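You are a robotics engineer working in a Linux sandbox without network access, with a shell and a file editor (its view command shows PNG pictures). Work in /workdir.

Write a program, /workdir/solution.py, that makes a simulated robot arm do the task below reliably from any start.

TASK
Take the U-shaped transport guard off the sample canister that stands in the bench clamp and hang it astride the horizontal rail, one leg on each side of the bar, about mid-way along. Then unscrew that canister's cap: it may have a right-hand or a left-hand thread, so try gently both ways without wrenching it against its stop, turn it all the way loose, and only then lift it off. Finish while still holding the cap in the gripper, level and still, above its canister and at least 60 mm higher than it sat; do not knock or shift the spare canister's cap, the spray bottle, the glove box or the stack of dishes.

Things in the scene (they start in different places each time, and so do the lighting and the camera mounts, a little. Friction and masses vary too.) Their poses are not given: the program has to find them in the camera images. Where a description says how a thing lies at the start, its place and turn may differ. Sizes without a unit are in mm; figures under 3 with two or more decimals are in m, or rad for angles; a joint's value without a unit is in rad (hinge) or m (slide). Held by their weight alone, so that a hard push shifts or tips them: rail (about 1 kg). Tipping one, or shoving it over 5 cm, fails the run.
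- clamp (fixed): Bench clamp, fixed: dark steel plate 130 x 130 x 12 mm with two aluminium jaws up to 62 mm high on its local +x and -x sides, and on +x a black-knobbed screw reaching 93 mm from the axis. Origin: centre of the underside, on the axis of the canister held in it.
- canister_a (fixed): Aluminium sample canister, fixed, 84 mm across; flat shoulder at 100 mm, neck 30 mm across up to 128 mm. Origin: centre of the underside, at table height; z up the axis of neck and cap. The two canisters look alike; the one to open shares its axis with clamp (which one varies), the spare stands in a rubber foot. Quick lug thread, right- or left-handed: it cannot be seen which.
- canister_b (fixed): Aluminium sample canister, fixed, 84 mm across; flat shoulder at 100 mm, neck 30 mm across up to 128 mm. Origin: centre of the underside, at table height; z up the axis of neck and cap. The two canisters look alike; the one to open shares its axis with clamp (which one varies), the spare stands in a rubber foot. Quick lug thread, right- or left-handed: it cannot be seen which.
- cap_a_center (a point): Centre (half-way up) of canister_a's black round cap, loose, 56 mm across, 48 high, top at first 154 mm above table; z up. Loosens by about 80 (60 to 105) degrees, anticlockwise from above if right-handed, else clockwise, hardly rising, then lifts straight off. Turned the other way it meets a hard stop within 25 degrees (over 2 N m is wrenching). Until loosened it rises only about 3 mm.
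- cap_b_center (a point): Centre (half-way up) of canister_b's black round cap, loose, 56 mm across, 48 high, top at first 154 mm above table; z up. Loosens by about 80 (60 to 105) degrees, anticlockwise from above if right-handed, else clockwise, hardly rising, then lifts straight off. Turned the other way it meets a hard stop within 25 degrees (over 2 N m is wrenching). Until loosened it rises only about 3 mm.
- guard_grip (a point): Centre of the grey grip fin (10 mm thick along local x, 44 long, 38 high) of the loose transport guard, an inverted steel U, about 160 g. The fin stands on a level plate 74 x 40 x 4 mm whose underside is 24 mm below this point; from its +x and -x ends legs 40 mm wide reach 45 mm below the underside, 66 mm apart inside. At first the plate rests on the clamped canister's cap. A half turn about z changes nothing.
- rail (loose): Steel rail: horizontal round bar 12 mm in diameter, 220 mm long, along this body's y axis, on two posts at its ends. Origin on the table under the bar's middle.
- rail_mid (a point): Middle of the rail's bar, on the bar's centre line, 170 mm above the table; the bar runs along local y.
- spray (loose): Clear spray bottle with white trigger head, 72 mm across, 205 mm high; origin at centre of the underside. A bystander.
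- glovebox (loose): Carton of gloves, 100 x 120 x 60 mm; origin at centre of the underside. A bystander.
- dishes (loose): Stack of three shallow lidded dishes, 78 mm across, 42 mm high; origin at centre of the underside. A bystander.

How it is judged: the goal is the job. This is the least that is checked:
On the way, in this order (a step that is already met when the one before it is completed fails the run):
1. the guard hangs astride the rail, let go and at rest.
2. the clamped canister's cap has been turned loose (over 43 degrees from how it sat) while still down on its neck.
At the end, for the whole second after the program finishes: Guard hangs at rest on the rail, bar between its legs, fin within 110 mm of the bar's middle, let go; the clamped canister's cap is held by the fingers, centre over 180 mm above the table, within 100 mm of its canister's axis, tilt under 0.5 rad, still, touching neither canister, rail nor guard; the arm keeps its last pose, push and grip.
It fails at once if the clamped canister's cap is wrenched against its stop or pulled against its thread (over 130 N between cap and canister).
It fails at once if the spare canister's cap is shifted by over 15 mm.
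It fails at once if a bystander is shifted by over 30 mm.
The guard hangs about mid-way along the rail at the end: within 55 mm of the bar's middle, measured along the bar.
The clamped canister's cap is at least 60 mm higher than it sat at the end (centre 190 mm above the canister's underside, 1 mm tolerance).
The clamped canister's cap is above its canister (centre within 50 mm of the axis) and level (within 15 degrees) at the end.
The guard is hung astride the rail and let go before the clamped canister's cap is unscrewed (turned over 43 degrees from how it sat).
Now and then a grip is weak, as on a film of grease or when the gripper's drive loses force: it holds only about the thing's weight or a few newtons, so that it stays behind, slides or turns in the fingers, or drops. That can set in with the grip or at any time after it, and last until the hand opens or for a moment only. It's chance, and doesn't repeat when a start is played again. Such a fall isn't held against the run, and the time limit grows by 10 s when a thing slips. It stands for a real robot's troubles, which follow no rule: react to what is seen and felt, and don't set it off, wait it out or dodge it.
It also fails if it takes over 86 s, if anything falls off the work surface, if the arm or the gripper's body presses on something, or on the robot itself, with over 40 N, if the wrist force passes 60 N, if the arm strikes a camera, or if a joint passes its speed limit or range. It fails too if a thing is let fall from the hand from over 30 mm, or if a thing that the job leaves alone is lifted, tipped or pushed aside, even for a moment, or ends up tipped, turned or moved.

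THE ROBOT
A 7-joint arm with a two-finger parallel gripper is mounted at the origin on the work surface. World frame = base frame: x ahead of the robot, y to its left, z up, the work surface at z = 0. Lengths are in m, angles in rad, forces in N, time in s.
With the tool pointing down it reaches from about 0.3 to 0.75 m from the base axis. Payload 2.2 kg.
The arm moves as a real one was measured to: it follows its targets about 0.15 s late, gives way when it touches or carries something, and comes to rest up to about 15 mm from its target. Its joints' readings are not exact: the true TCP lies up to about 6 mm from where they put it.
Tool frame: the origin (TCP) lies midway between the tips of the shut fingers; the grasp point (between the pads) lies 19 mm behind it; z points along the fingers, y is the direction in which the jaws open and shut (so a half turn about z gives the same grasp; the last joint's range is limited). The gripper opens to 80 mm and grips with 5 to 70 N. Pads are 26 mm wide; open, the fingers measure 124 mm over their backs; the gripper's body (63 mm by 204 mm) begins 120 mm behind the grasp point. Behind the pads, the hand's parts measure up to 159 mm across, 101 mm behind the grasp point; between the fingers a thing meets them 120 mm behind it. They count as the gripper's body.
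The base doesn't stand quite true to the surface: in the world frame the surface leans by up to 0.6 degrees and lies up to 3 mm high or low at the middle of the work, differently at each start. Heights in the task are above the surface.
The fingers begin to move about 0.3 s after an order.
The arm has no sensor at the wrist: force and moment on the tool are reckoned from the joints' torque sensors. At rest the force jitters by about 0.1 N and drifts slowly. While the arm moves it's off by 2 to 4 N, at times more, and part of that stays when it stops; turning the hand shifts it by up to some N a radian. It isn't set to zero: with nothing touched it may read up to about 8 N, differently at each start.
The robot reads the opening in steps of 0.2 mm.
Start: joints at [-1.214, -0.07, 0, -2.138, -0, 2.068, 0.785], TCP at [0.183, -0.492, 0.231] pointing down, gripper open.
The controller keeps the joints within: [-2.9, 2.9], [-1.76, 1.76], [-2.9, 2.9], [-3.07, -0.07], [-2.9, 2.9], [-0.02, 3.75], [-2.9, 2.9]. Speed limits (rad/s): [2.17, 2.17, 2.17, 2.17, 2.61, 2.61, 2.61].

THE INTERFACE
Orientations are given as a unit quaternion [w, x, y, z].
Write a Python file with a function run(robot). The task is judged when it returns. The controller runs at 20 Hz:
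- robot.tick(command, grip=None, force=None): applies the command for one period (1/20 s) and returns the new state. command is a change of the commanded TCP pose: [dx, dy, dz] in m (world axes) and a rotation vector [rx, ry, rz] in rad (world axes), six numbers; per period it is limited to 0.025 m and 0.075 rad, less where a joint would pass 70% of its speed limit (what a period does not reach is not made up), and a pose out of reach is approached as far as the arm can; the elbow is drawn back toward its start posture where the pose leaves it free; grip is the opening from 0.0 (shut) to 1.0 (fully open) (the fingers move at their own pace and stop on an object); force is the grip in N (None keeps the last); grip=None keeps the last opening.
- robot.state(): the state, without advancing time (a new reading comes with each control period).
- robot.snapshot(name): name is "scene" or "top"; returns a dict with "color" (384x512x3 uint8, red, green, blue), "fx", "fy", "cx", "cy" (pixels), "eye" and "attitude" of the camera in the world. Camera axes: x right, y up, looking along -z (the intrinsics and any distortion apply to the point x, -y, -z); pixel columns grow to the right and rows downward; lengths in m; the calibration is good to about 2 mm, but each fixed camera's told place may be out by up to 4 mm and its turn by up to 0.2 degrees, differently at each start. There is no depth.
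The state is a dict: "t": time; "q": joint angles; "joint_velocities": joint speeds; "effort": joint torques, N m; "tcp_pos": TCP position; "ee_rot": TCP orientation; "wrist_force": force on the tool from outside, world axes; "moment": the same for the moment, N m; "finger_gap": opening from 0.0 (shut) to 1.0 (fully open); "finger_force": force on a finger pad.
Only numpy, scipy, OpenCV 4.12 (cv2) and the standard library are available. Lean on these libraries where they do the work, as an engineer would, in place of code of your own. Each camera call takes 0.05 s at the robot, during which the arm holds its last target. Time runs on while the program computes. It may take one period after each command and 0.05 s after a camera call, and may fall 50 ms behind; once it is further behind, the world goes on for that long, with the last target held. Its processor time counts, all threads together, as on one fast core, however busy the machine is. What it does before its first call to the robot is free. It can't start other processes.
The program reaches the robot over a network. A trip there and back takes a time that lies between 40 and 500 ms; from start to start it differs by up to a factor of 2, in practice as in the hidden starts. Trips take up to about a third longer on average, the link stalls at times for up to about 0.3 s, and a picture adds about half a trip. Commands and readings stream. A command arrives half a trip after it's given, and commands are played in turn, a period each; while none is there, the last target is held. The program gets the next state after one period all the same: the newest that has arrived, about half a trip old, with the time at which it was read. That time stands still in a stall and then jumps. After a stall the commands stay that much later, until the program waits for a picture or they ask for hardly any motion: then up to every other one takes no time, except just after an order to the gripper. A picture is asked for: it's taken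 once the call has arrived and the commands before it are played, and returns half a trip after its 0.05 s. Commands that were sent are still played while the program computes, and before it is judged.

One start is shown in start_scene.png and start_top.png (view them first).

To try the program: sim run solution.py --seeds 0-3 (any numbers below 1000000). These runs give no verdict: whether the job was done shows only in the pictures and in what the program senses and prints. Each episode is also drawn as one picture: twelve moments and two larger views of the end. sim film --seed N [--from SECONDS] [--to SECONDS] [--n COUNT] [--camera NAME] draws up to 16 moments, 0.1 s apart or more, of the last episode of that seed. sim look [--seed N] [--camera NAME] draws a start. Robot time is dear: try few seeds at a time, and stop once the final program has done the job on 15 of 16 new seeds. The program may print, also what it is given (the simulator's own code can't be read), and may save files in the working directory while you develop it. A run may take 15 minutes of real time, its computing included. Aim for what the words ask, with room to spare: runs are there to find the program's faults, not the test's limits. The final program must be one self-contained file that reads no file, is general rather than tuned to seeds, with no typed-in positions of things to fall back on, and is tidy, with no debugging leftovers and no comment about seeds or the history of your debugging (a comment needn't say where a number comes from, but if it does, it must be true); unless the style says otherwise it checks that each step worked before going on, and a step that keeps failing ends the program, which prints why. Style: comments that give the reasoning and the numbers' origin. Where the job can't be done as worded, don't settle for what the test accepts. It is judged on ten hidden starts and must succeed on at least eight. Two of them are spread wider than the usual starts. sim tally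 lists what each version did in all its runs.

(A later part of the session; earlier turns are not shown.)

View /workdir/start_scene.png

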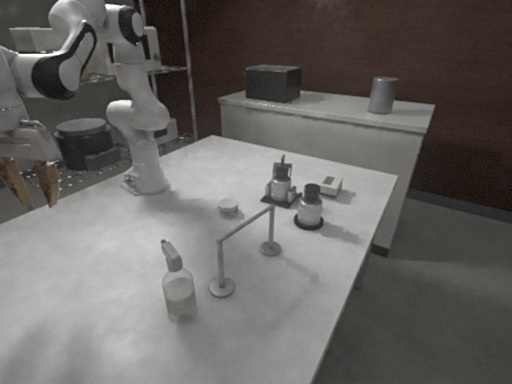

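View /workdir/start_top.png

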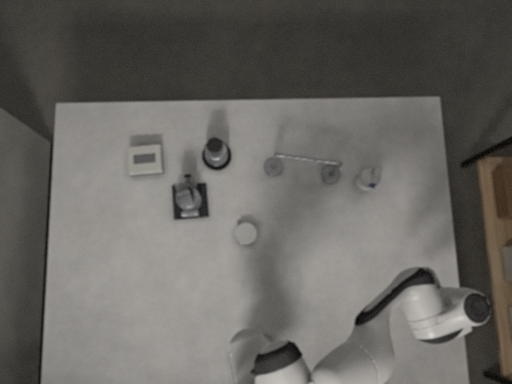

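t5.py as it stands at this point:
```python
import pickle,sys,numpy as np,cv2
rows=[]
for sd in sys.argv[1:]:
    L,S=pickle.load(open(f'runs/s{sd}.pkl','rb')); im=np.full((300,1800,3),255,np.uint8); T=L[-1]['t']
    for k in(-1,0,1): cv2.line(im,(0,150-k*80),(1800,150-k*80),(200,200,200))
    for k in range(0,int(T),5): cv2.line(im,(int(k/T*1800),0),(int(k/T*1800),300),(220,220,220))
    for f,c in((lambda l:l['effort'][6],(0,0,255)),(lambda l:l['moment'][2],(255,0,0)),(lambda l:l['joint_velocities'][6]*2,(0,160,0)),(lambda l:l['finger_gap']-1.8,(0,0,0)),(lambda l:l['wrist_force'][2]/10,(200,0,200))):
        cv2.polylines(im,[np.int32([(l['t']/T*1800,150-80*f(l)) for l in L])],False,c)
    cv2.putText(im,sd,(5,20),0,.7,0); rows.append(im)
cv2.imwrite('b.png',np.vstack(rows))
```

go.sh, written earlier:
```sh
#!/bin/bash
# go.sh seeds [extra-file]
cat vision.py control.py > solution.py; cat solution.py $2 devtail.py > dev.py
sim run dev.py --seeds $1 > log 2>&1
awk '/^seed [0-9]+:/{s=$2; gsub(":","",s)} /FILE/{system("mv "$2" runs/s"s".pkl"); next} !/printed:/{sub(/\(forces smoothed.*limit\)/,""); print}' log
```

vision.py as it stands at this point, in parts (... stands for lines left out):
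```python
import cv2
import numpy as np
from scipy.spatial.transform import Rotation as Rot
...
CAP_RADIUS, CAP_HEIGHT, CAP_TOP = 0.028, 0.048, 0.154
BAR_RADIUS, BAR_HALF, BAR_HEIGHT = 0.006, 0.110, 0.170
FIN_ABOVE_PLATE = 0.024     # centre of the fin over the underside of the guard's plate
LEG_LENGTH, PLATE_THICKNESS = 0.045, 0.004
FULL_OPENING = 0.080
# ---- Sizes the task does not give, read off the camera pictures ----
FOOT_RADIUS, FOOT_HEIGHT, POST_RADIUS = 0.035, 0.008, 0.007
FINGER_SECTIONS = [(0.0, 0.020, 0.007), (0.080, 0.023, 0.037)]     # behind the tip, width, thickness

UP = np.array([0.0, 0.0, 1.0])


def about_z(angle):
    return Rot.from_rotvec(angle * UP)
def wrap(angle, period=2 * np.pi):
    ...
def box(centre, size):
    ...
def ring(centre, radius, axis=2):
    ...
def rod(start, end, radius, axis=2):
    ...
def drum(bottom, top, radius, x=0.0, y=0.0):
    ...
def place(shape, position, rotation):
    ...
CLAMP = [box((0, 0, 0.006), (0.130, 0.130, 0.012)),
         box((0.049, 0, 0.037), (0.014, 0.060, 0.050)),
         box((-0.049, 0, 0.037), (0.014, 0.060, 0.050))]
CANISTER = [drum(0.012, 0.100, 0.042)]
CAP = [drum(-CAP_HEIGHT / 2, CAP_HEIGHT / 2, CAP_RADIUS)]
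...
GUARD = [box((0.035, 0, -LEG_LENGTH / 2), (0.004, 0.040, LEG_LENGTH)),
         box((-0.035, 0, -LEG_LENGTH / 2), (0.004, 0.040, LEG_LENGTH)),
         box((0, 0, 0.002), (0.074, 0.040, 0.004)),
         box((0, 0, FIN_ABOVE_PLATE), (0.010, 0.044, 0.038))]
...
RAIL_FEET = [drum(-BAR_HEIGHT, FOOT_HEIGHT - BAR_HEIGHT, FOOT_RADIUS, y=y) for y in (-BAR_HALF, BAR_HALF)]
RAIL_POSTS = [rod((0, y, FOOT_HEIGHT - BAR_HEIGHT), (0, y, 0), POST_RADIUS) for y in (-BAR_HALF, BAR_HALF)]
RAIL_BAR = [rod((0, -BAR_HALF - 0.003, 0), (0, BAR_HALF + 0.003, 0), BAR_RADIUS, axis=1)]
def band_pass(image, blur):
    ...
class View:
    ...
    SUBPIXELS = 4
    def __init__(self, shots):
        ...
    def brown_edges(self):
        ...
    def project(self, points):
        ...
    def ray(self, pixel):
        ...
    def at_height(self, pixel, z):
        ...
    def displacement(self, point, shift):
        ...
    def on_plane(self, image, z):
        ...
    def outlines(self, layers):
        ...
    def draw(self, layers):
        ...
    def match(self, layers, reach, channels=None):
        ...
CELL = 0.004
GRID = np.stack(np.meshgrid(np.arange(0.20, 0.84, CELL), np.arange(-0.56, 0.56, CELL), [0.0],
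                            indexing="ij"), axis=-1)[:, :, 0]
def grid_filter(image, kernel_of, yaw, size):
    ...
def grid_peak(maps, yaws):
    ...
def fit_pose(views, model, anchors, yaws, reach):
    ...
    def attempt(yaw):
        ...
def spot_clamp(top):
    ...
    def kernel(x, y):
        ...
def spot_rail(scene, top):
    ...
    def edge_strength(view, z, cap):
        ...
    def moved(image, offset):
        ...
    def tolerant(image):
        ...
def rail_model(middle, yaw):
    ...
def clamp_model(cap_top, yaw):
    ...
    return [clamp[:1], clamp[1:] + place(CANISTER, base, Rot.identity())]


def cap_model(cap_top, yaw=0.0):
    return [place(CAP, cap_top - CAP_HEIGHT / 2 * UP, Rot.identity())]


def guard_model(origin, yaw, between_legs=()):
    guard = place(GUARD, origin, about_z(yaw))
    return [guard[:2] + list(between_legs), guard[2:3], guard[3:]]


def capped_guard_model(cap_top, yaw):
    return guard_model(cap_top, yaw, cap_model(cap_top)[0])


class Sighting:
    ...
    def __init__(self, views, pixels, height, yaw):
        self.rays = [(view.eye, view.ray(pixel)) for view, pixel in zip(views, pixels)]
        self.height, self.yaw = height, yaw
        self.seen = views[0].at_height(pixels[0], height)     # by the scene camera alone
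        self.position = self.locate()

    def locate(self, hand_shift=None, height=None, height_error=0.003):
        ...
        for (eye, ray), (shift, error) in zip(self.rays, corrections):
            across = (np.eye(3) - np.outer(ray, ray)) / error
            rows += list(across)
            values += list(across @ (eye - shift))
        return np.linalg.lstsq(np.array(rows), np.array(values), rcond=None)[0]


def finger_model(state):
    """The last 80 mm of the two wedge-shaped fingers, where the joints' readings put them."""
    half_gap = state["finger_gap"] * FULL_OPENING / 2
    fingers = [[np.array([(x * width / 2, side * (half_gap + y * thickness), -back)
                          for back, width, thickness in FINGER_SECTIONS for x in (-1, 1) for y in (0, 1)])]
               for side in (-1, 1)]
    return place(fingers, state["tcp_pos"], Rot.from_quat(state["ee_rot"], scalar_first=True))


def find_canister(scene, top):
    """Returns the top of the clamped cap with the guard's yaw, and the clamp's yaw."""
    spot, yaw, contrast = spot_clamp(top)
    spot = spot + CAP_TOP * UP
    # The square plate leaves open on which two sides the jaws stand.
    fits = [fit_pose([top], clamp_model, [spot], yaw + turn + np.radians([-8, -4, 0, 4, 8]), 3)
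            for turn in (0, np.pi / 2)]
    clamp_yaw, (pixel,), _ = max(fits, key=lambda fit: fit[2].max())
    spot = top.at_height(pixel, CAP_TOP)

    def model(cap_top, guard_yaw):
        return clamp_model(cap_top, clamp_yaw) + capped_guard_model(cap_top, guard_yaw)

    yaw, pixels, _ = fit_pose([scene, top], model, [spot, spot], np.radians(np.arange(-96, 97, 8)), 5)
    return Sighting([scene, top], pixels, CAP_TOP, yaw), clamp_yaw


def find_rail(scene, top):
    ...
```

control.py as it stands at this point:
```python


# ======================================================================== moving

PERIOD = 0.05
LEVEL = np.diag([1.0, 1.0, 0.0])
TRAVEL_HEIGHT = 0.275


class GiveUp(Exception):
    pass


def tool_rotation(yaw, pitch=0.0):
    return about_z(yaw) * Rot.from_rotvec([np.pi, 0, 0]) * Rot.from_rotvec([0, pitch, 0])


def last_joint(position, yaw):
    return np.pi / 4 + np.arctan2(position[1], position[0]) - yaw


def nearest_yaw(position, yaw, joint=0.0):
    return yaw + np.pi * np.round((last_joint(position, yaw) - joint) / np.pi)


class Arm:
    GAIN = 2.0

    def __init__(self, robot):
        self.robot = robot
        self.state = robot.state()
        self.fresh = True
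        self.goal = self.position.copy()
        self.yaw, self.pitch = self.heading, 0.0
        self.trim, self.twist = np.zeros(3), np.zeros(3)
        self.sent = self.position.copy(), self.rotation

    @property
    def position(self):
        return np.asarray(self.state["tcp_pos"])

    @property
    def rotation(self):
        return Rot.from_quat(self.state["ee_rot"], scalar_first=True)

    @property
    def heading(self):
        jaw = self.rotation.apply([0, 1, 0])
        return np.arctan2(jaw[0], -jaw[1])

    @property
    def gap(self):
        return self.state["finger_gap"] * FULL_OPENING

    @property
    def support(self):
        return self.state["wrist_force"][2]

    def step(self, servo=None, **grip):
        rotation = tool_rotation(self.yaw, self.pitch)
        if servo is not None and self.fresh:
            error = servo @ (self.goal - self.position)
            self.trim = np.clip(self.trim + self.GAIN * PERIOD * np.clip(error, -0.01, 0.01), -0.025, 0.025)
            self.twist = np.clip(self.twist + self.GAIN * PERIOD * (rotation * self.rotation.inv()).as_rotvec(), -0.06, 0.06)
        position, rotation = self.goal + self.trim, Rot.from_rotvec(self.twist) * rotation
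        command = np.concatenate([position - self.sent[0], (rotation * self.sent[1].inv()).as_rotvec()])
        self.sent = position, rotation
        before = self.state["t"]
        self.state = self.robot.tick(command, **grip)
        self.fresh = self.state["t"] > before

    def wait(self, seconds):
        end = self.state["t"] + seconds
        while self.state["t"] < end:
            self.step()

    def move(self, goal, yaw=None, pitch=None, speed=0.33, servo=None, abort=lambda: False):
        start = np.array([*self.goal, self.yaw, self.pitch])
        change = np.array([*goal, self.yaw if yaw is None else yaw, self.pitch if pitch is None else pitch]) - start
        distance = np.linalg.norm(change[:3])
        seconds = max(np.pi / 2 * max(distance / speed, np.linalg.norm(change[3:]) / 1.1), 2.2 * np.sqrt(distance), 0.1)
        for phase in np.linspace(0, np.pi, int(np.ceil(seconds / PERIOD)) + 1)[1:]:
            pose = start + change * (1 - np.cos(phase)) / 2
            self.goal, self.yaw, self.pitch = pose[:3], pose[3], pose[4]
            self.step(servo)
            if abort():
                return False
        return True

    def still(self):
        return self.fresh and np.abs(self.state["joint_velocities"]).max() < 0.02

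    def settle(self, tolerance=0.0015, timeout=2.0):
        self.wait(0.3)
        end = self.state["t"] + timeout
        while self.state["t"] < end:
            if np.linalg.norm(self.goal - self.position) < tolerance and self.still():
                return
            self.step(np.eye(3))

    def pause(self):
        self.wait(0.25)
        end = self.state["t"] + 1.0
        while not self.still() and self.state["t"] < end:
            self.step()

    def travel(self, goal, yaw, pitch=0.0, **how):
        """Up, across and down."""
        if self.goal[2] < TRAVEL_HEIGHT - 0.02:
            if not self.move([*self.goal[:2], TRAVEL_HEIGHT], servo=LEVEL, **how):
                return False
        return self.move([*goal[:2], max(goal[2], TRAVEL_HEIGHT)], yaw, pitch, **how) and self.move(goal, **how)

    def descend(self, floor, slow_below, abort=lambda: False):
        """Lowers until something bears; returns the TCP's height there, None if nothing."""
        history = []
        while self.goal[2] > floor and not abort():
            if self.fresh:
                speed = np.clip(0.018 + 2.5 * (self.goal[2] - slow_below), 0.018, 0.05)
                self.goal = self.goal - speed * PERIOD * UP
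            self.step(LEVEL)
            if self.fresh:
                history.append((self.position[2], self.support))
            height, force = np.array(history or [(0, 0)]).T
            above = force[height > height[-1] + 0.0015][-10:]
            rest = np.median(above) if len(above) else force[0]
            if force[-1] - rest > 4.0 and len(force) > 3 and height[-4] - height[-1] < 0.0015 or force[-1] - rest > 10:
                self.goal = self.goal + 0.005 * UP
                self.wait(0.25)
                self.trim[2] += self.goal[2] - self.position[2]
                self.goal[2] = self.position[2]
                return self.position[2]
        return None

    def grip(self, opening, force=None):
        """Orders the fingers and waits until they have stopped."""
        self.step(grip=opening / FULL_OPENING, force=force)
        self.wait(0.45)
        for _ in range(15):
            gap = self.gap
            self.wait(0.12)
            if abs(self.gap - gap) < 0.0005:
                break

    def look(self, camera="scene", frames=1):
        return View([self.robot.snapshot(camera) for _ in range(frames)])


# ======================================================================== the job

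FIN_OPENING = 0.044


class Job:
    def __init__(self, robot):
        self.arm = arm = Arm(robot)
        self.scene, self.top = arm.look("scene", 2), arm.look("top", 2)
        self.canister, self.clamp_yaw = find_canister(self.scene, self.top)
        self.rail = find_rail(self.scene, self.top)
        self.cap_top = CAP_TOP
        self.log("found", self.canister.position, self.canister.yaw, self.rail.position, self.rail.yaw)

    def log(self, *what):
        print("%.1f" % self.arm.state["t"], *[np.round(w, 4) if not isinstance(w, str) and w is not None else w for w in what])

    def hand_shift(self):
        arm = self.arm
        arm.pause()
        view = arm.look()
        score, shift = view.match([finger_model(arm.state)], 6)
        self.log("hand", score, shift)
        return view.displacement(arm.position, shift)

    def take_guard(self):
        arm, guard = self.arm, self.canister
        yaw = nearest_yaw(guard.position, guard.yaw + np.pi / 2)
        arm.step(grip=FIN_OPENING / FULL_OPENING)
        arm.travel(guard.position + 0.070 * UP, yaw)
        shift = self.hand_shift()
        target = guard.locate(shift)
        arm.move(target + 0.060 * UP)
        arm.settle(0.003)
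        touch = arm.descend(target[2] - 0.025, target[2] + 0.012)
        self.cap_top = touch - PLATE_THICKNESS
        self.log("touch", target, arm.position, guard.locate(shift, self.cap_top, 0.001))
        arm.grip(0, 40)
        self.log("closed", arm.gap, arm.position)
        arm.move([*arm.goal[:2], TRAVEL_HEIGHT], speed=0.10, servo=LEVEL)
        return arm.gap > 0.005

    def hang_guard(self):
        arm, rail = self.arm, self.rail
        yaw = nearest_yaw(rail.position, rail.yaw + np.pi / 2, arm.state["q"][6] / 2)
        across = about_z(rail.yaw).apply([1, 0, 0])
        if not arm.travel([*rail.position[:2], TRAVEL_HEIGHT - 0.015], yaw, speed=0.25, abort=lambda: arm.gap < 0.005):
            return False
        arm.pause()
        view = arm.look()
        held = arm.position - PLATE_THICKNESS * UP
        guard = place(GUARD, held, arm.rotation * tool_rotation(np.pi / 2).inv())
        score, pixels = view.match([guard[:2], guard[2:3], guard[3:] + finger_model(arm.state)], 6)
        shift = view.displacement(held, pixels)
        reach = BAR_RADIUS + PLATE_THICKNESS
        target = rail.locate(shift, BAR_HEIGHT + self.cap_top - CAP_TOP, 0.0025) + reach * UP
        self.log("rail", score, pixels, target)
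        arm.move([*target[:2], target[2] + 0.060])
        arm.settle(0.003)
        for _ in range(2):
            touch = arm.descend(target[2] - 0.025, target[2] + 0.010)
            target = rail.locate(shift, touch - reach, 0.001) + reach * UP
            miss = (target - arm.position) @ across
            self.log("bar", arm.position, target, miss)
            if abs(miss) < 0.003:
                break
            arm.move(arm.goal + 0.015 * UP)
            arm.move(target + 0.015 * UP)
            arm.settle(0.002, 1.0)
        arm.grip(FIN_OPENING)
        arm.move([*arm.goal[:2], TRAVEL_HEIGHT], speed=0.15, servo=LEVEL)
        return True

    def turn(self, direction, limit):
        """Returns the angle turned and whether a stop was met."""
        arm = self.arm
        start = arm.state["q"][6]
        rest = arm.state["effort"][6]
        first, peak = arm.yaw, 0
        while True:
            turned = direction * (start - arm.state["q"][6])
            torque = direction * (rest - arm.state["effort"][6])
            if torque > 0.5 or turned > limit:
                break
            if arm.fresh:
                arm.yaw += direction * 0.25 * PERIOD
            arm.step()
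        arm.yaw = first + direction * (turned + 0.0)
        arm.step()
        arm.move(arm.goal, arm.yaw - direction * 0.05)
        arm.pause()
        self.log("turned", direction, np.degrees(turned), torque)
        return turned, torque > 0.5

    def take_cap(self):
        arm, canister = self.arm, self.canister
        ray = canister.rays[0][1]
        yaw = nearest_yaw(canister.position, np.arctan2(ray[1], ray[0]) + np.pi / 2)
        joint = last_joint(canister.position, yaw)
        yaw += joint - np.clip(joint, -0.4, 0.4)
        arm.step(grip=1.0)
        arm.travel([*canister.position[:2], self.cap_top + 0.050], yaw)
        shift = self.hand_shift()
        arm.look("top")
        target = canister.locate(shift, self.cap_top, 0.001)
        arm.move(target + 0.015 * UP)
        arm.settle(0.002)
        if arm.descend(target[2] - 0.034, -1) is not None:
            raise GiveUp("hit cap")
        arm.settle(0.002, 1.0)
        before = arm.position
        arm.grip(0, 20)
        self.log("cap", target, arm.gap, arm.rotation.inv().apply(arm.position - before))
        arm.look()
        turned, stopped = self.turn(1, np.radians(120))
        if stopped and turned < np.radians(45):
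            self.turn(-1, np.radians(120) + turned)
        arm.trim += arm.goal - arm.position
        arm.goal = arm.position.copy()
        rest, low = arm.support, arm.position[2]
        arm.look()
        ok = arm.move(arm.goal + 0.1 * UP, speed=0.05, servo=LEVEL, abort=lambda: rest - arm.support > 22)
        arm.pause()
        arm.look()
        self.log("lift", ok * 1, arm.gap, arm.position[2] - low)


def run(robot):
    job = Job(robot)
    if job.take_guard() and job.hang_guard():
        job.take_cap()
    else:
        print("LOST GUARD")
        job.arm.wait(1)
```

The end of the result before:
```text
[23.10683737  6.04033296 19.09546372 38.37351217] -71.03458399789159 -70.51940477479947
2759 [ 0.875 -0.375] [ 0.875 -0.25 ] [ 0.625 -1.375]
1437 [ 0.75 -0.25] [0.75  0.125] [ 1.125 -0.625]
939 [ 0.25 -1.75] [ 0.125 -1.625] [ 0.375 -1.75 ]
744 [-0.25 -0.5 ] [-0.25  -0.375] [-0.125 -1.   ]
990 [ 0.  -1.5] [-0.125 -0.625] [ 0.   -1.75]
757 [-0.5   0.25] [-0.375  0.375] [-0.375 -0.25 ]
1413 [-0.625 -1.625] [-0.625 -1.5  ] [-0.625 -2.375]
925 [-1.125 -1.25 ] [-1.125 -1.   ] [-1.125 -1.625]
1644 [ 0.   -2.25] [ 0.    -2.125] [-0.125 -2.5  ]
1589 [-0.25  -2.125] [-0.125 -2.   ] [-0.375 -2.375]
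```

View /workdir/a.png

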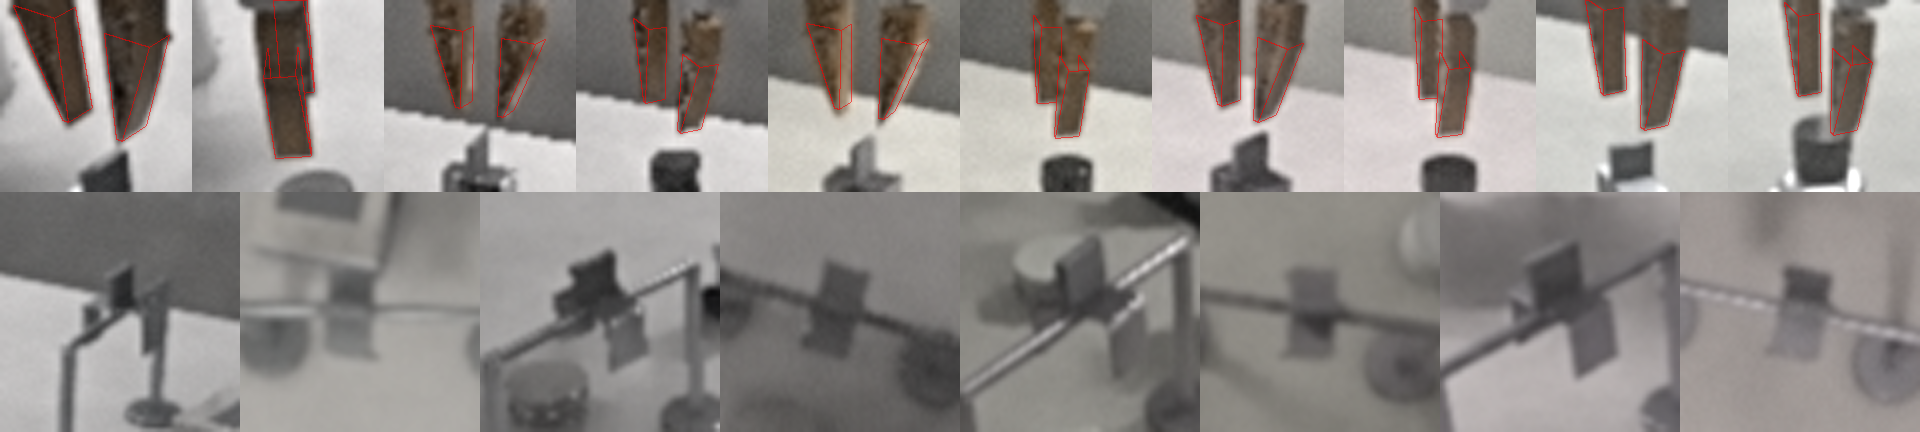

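```bash
cd /workdir; python3 - <<'E'
s=open('vision.py').read()
a=s.index("def finger_model"); b=s.index("def find_canister")
s=s[:a]+'''def finger_model(state):
    """The last 80 mm of the two wedge-shaped fingers, where the joints' readings put them."""
    half_gap = state["finger_gap"] * FULL_OPENING / 2
    fingers = [block([(x * width / 2, side * (half_gap + y * thickness), -back)
                      for back, width, thickness in FINGER_SECTIONS for x in (-1, 1) for y in (0, 1)])
               for side in (-1, 1)]
    return place(fingers, state["tcp_pos"], Rot.from_quat(state["ee_rot"], scalar_first=True))


'''+s[b:]
a=s.index("def box("); b=s.index("def ring(")
s=s[:a]+'''CUBE = np.array([(x, y, z) for x in (-1, 1) for y in (-1, 1) for z in (-1, 1)])


def block(corners):
    """A six-sided solid from its eight corners, listed in the order of CUBE."""
    return [np.asarray(corners)[CUBE[:, axis] == side] for axis in range(3) for side in (-1, 1)]


def box(centre, size):
    return block(centre + CUBE * np.asarray(size) / 2)


'''+s[b:]
s=s.replace("[(0.0, 0.020, 0.007), (0.080, 0.023, 0.037)]","[(0.0, 0.023, 0.006), (0.080, 0.021, 0.038)]")
s=s.replace('''def guard_model(origin, yaw, between_legs=()):
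    guard = place(GUARD, origin, about_z(yaw))''','''def guard_model(origin, rotation, between_legs=()):
    guard = place(GUARD, origin, rotation)''').replace("guard_model(cap_top, yaw, cap_model","guard_model(cap_top, about_z(yaw), cap_model")
s+='''

def find_hanging_guard(views, rail):
    """Fits a guard astride the bar. Returns how much it adds to the fit of the bare rail,
    how far along the bar it hangs, and its tilt."""
    def scores(along, tilt):
        total = []
        for view, middle in zip(views, rail.seen):
            feet, posts, bar = rail_model(middle, rail.yaw)
            if along is None:
                total.append(view.match([posts, bar], 1)[0])
                continue
            rotation = about_z(rail.yaw) * Rot.from_rotvec([0, tilt, 0])
            legs, plate, fin = guard_model(middle + rotation.apply([0, along, BAR_RADIUS]), rotation)
            legs.sort(key=lambda leg: -np.linalg.norm(leg[0].mean(axis=0) - view.eye))
            total.append(view.match([posts, legs[:1], bar, legs[1:], plate, fin], 1)[0])
        return np.array(total)

    along = max(np.arange(-0.08, 0.081, 0.005), key=lambda along: scores(along, 0.0).sum())
    tilt = max(np.radians(np.arange(-48, 49, 8)), key=lambda tilt: scores(along, tilt).sum())
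    return scores(along, tilt) - scores(None, 0.0), along, tilt
'''
s=s.replace("self.seen = views[0].at_height(pixels[0], height)     # by the scene camera alone","self.seen = [view.at_height(pixel, height) for view, pixel in zip(views, pixels)]")
open('vision.py','w').write(s)

s=open('control.py').read()
s=s[:s.index("    def hand_shift(self):")]+'''    def hand_shift(self):
        arm = self.arm
        arm.pause()
        view = arm.look()
        score, shift = view.match([finger_model(arm.state)], 5, [view.edges, view.brown_edges()])
        self.log("hand", score, shift)
        return view.displacement(arm.position, shift)

    def look_at_held(self, model, slides):
        """How far a held thing has slid down in the fingers, and the hand shift."""
        arm = self.arm
        arm.pause()
        view = arm.look()
        channels = [view.edges, view.brown_edges()]
        far, near = sorted(finger_model(arm.state), key=lambda f: -np.linalg.norm(np.vstack(f).mean(axis=0) - view.eye))
        fits = [view.match([[far], *model(arm.position - slide * UP), [near]], 5, channels) for slide in slides]
        best = int(np.argmax([score for score, _ in fits]))
        self.log("held", slides[best], fits[best][1], np.array([f[0] for f in fits]).astype(int))
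        return slides[best], view.displacement(arm.position, fits[best][1])

    def take_guard(self):
        arm, guard = self.arm, self.canister
        yaw = nearest_yaw(guard.position, guard.yaw + np.pi / 2)
        arm.step(grip=FIN_OPENING / FULL_OPENING)
        arm.travel(guard.position + 0.070 * UP, yaw)
        shift = self.hand_shift()
        target = guard.locate(shift)
        arm.move(target + 0.060 * UP)
        arm.settle(0.003)
        touch = arm.descend(target[2] - 0.025, target[2] + 0.012)
        self.cap_top = touch - PLATE_THICKNESS
        self.log("touch", target, arm.position, guard.locate(shift, self.cap_top, 0.001))
        arm.grip(0, 40)
        self.log("closed", arm.gap, arm.position)
        arm.move([*arm.goal[:2], TRAVEL_HEIGHT], speed=0.10, servo=LEVEL)
        return arm.gap > 0.005

    def hang_guard(self):
        arm, rail = self.arm, self.rail
        yaw = nearest_yaw(rail.position, rail.yaw + np.pi / 2, arm.state["q"][6] / 2)
        across = about_z(rail.yaw).apply([1, 0, 0])
        lost = lambda: arm.gap < 0.005
        if not arm.travel([*rail.position[:2], TRAVEL_HEIGHT], yaw, speed=0.25, abort=lost):
            return False
        turn = tool_rotation(np.pi / 2).inv()
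        slide, shift = self.look_at_held(lambda tcp: guard_model(tcp - PLATE_THICKNESS * UP, arm.rotation * turn), np.arange(-0.003, 0.034, 0.003))
        reach = BAR_RADIUS + PLATE_THICKNESS + slide
        target = rail.locate(shift, BAR_HEIGHT + self.cap_top - CAP_TOP, 0.0025) + reach * UP
        self.log("rail", target)
        arm.move([*target[:2], target[2] + 0.060])
        arm.settle(0.003)
        for _ in range(2):
            touch = arm.descend(target[2] - 0.025, target[2] + 0.010, lost)
            if touch is None:
                return False
            target = rail.locate(shift, touch - reach, 0.001) + reach * UP
            miss = (target - arm.position) @ across
            self.log("bar", arm.position, target, miss)
            if abs(miss) < 0.004:
                break
            arm.move(arm.goal + 0.015 * UP)
            arm.move(target + 0.015 * UP)
            arm.settle(0.002, 1.0)
        arm.grip(FIN_OPENING)
        arm.move([*arm.goal[:2], TRAVEL_HEIGHT], speed=0.15, servo=LEVEL)
        return True

    def turn(self, direction):
        """Returns the angle turned and whether a stop was met."""
        arm = self.arm
        first_joint, first_yaw = arm.state["q"][6], arm.yaw
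        torques = [-direction * arm.state["moment"][2]]
        stopped = False
        while not stopped and -direction * arm.state["q"][6] < 2.72:
            if arm.fresh:
                arm.yaw += direction * 0.28 * PERIOD
            arm.step()
            if arm.fresh:
                torques.append(-direction * arm.state["moment"][2])
                running = np.median(torques[-30:-5] or torques[0])
                stopped = torques[-1] - running > 0.35 or torques[-1] - torques[0] > 1.1
        turned = direction * (first_joint - arm.state["q"][6])
        arm.yaw = first_yaw + direction * turned
        arm.step()
        arm.move(arm.goal, arm.yaw - direction * 0.10)
        arm.wait(0.3)
        self.log("turned", direction, np.degrees(turned), torques[-1] - running, torques[-1] - torques[0])
        return turned, stopped

    def take_cap(self):
        arm, canister = self.arm, self.canister
        ray = canister.rays[0][1]
        yaw = nearest_yaw(canister.position, np.arctan2(ray[1], ray[0]) + np.pi / 2)
        joint = last_joint(canister.position, yaw)
        yaw += joint - np.clip(joint, -0.3, 0.3)
        arm.step(grip=1.0)
        arm.travel([*canister.position[:2], self.cap_top + 0.050], yaw)
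        shift = self.hand_shift()
        self.log("hang", *find_hanging_guard([arm.look(), arm.look("top")], self.rail), "before", *find_hanging_guard([self.scene, self.top], self.rail))
        target = canister.locate(shift, self.cap_top, 0.002)
        arm.move(target + 0.015 * UP)
        arm.settle(0.002)
        if arm.descend(target[2] - 0.034, -1) is not None:
            raise GiveUp("hit cap")
        arm.settle(0.002, 1.0)
        before = arm.position
        arm.grip(0, 20)
        arm.goal = arm.goal + LEVEL @ (arm.position - before)
        self.log("cap", target, arm.gap, arm.rotation.inv().apply(arm.position - before))
        arm.wait(0.3)
        turned, stopped = self.turn(1)
        if stopped and turned < np.radians(45):
            self.turn(-1)
        arm.trim += arm.goal - arm.position
        arm.goal = arm.position.copy()
        rest, low = arm.support, arm.position[2]
        ok = arm.move(arm.goal + 0.085 * UP, speed=0.05, servo=LEVEL, abort=lambda: rest - arm.support > 22)
        self.look_at_held(lambda tcp: cap_model(tcp + (target[2] - low) * UP), np.arange(-0.009, 0.034, 0.003))
        self.log("lift", ok * 1, arm.gap, arm.position[2] - low)


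def run(robot):
    job = Job(robot)
    if job.take_guard() and job.hang_guard():
        job.take_cap()
    else:
        print("LOST GUARD")
        job.arm.wait(1)
'''
s=s.replace("        self.cap_top = CAP_TOP\n","        self.cap_top = CAP_TOP\n        np.set_printoptions(linewidth=200, suppress=True)\n")
open('control.py','w').write(s)
E
./go.sh 5-10; python3 t5.py 5 6 7 8 9 10
```

View /workdir/b.png

```text
seed 5: ran (49.57 s, 1.43 s of it while the program computed)
  peaks : {'wrist_N': 28.5, 'joint_speed': 0.23}
    0.0 found [ 0.5466 -0.2446  0.1518] -0.9291 [0.5162 0.3333 0.17  ] -0.2766
    6.8 hand 1349.7307 [ 0.625 -0.75 ]
    10.7 touch [ 0.5486 -0.2496  0.1488] [ 0.5489 -0.2498  0.1576] [ 0.5515 -0.253   0.1526]
    11.8 closed 0.0083 [ 0.5499 -0.2512  0.1579]
    18.7 held 0.012 [-0.5   -1.625] [621 589 637 685 707 723 708 670 661 657 646 654 635]
    18.7 rail [0.5202 0.3299 0.1875]
    24.5 bar [0.5218 0.3295 0.1849] [0.5182 0.3346 0.1848] -0.0048
    28.2 bar [0.5182 0.3347 0.1849] [0.5182 0.3345 0.1849] 0.0001
    34.9 hand 1387.8984 [ 0.75 -1.  ]
    34.9 hang [827.2274  96.0754] -0.005 0.0 before [180.5068 250.5738] 0.03 0.0
    40.6 cap [ 0.5501 -0.252   0.1503] 0.0533 [ 0.0011 -0.0033  0.0033]
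    45.7 turned 1 59.6544 0.3507 0.4426
    47.9 held 0.003 [ 0.375 -1.125] [1481 1723 1965 2090 2101 2083 2022 1934 1688 1673 1618 1505 1338 1361 1425]
    47.9 lift 0 0.0535 0.0551
seed 6: ran (46.36 s, 1.34 s of it while the program computed)
  peaks : {'wrist_N': 34.45, 'joint_speed': 0.45}
    0.0 found [0.4291 0.1233 0.1547] -0.3357 [ 0.4633 -0.2427  0.1713] -0.112
    7.3 hand 1282.5881 [-0.125 -0.75 ]
    12.1 touch [0.4305 0.1229 0.1537] [0.4314 0.1232 0.1635] [0.435  0.116  0.1586]
    13.2 closed 0.0081 [0.4319 0.1238 0.1638]
    18.6 held 0.003 [ 0.875 -0.375] [1293 1490 1587 1552 1473 1381 1326 1342 1120 1130 1129 1134 1125]
    18.6 rail [ 0.4641 -0.2452  0.1878]
    23.3 bar [ 0.4655 -0.2459  0.1851] [ 0.4617 -0.2429  0.1854] -0.004
    27.2 bar [ 0.4646 -0.2445  0.1853] [ 0.4618 -0.243   0.1855] -0.0029
    33.0 hand 963.9766 [-0.375 -0.75 ]
    33.0 hang [782.5599  69.998 ] -0.005 0.0 before [20.2537 54.1008] 0.05 -0.4189
    40.0 cap [0.4344 0.1187 0.157 ] 0.0533 [ 0.0004 -0.0027  0.0021]
    41.9 turned 1 7.5633 0.4768 0.5109
    43.2 turned -1 9.7609 0.3749 0.4674
    44.9 held 0.033 [ 0.375 -5.75 ] [ 634  701  756  810  856  886  904  942  959  978 1002 1077 1128 1158 1161]
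    44.9 lift 0 0.0533 0.0043
seed 7: ran (52.8 s, 1.44 s of it while the program computed)
  peaks : {'wrist_N': 11.66, 'joint_speed': 0.27}
    0.0 found [ 0.5129 -0.2694  0.1534] -0.5717 [0.4916 0.3527 0.171 ] 0.1934
    7.0 hand 1167.0387 [ 1.125 -0.75 ]
    11.0 touch [ 0.5126 -0.2728  0.152 ] [ 0.5131 -0.2732  0.1597] [ 0.5153 -0.2756  0.1551]
    12.0 closed 0.0097 [ 0.5135 -0.2738  0.1597]
    19.2 held 0.021 [ 0.25  -1.625] [292 307 331 362 366 380 413 416 423 410 390 367 386]
    19.2 rail [0.4944 0.3492 0.1997]
    24.9 bar [0.4958 0.3487 0.1986] [0.4934 0.3515 0.1984] -0.0018
    31.9 hand 1512.0193 [ 0.625 -1.5  ]
    31.9 hang [441.0633 269.4064] -0.005 0.0 before [14.858  30.1744] 0.0 0.0
    38.5 cap [ 0.5167 -0.2757  0.1532] 0.0531 [ 0.0004 -0.004   0.0014]
    48.1 turned 1 125.9977 0.4941 0.3981
    51.2 held 0.003 [ 0.875 -1.625] [1010 1081 1362 1593 1769 1757 1622 1365 1236 1215 1218 1256 1270 1254 1229]
    51.2 lift 1 0.0531 0.0779
seed 8: ran (53.08 s, 1.22 s of it while the program computed)
  peaks : {'wrist_N': 9.0, 'joint_speed': 0.32}
    0.0 found [0.5116 0.2965 0.1527] -0.0434 [ 0.58   -0.3101  0.1688] -0.0727
    7.8 hand 1052.4348 [ 1.125 -0.125]
    12.9 touch [0.5104 0.294  0.151 ] [0.5118 0.295  0.1605] [0.5139 0.2869 0.1553]
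    14.0 closed 0.0081 [0.5126 0.2954 0.1608]
    21.0 held 0.006 [2.5  0.25] [1687 1685 1800 1817 1655 1481 1554 1551 1565 1477  874  725  697]
    21.0 rail [ 0.5794 -0.3145  0.1862]
    26.7 bar [ 0.58   -0.3148  0.1836] [ 0.5771 -0.3123  0.1835] -0.003
    33.7 hand 1067.5624 [0.75 0.75]
    33.7 hang [768.5811 150.4041] -0.005 0.0 before [ 3.4973 95.5289] -0.06 -0.4189
    39.2 cap [0.5117 0.2943 0.1551] 0.0533 [ 0.0009 -0.0009 -0.    ]
    48.6 turned 1 122.7592 0.5399 -0.1645
    51.5 held 0.015 [ 1.    -2.625] [ 805  969 1027 1054 1055 1097 1105 1102 1114 1092 1077 1084 1077 1070  939]
    51.5 lift 1 0.0533 0.0792
seed 9: ran (56.93 s, 0.75 s of it while the program computed)
  peaks : {'wrist_N': 14.32, 'joint_speed': 0.29}
    0.0 found [ 0.4799 -0.2399  0.1542] 0.4584 [0.5914 0.2495 0.172 ] 0.2429
    5.3 hand 2645.3477 [ 0.375 -2.375]
    9.9 touch [ 0.4813 -0.2461  0.1508] [ 0.4821 -0.2465  0.1615] [ 0.4865 -0.251   0.1565]
    10.9 closed 0.0081 [ 0.4829 -0.2474  0.1617]
    18.3 held 0.015 [-0.5  -3.75] [1209 1322 1451 1530 1574 1618 1640 1492 1368 1153 1029 1035 1028]
    18.3 rail [0.5962 0.2388 0.1915]
    24.1 bar [0.5977 0.2396 0.1816] [0.5899 0.2539 0.1823] -0.0041
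    28.1 bar [0.5905 0.2544 0.1818] [0.59   0.2537 0.1824] -0.0007
    34.7 hand 1058.3293 [ 0.5   -1.625]
    34.7 hang [835.7864 154.1788] 0.005 0.0 before [128.6464 -18.0543] 0.08 0.1396
    41.3 cap [ 0.4829 -0.2475  0.1551] 0.0549 [ 0.0003 -0.0073  0.0036]
    43.5 turned 1 14.2959 0.502 0.5781
    52.5 turned -1 130.2046 0.4183 0.8533
    55.4 held 0.003 [ 0.125 -2.5  ] [1328 1523 1902 2107 2148 2010 1856 1683 1586 1506 1510 1512 1530 1583 1659]
    55.4 lift 1 0.0529 0.0804
seed 10: ran (53.29 s, 1.32 s of it while the program computed)
  peaks : {'wrist_N': 11.18, 'joint_speed': 0.48}
    0.0 found [0.4929 0.2355 0.155 ] -0.6407 [ 0.5871 -0.1529  0.1707] 0.2077
    7.6 hand 338.4543 [ 0.5  -0.25]
    13.1 touch [0.4913 0.2353 0.1558] [0.4925 0.2363 0.163 ] [0.4937 0.2307 0.1587]
    14.3 closed 0.0081 [0.4942 0.2364 0.1631]
    20.0 held 0.006 [ 1.5  -2.25] [1426 1580 1752 1791 1729 1535 1320 1170 1076 1091 1104 1095 1076]
    20.0 rail [ 0.5895 -0.1612  0.1872]
    25.9 bar [ 0.5907 -0.1605  0.1835] [ 0.5866 -0.1571  0.1833] -0.0032
    31.7 hand 875.8667 [ 0.625 -0.75 ]
    31.7 hang [1251.3766  127.8466] -0.005 -0.1396 before [210.2344 -46.5521] -0.05 0.4189
    37.7 cap [0.4938 0.2295 0.1571] 0.0531 [ 0.0004 -0.     -0.0001]
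    39.7 turned 1 11.6504 0.4172 0.4213
    48.7 turned -1 131.7862 0.4162 -0.3673
    51.8 held 0.003 [ 0.75 -1.5 ] [725 842 913 962 988 933 891 796 699 652 627 612 604 581 543]
    51.8 lift 1 0.0531 0.0788
seed 5 drawn, picture: /workdir/pics/film_27_5.png
seed 6 drawn, picture: /workdir/pics/film_27_6.png
seed 7 drawn, picture: /workdir/pics/film_27_7.png
seed 8 drawn, picture: /workdir/pics/film_27_8.png
seed 9 drawn, picture: /workdir/pics/film_27_9.png
seed 10 drawn, picture: /workdir/pics/film_27_10.png
6 run
```

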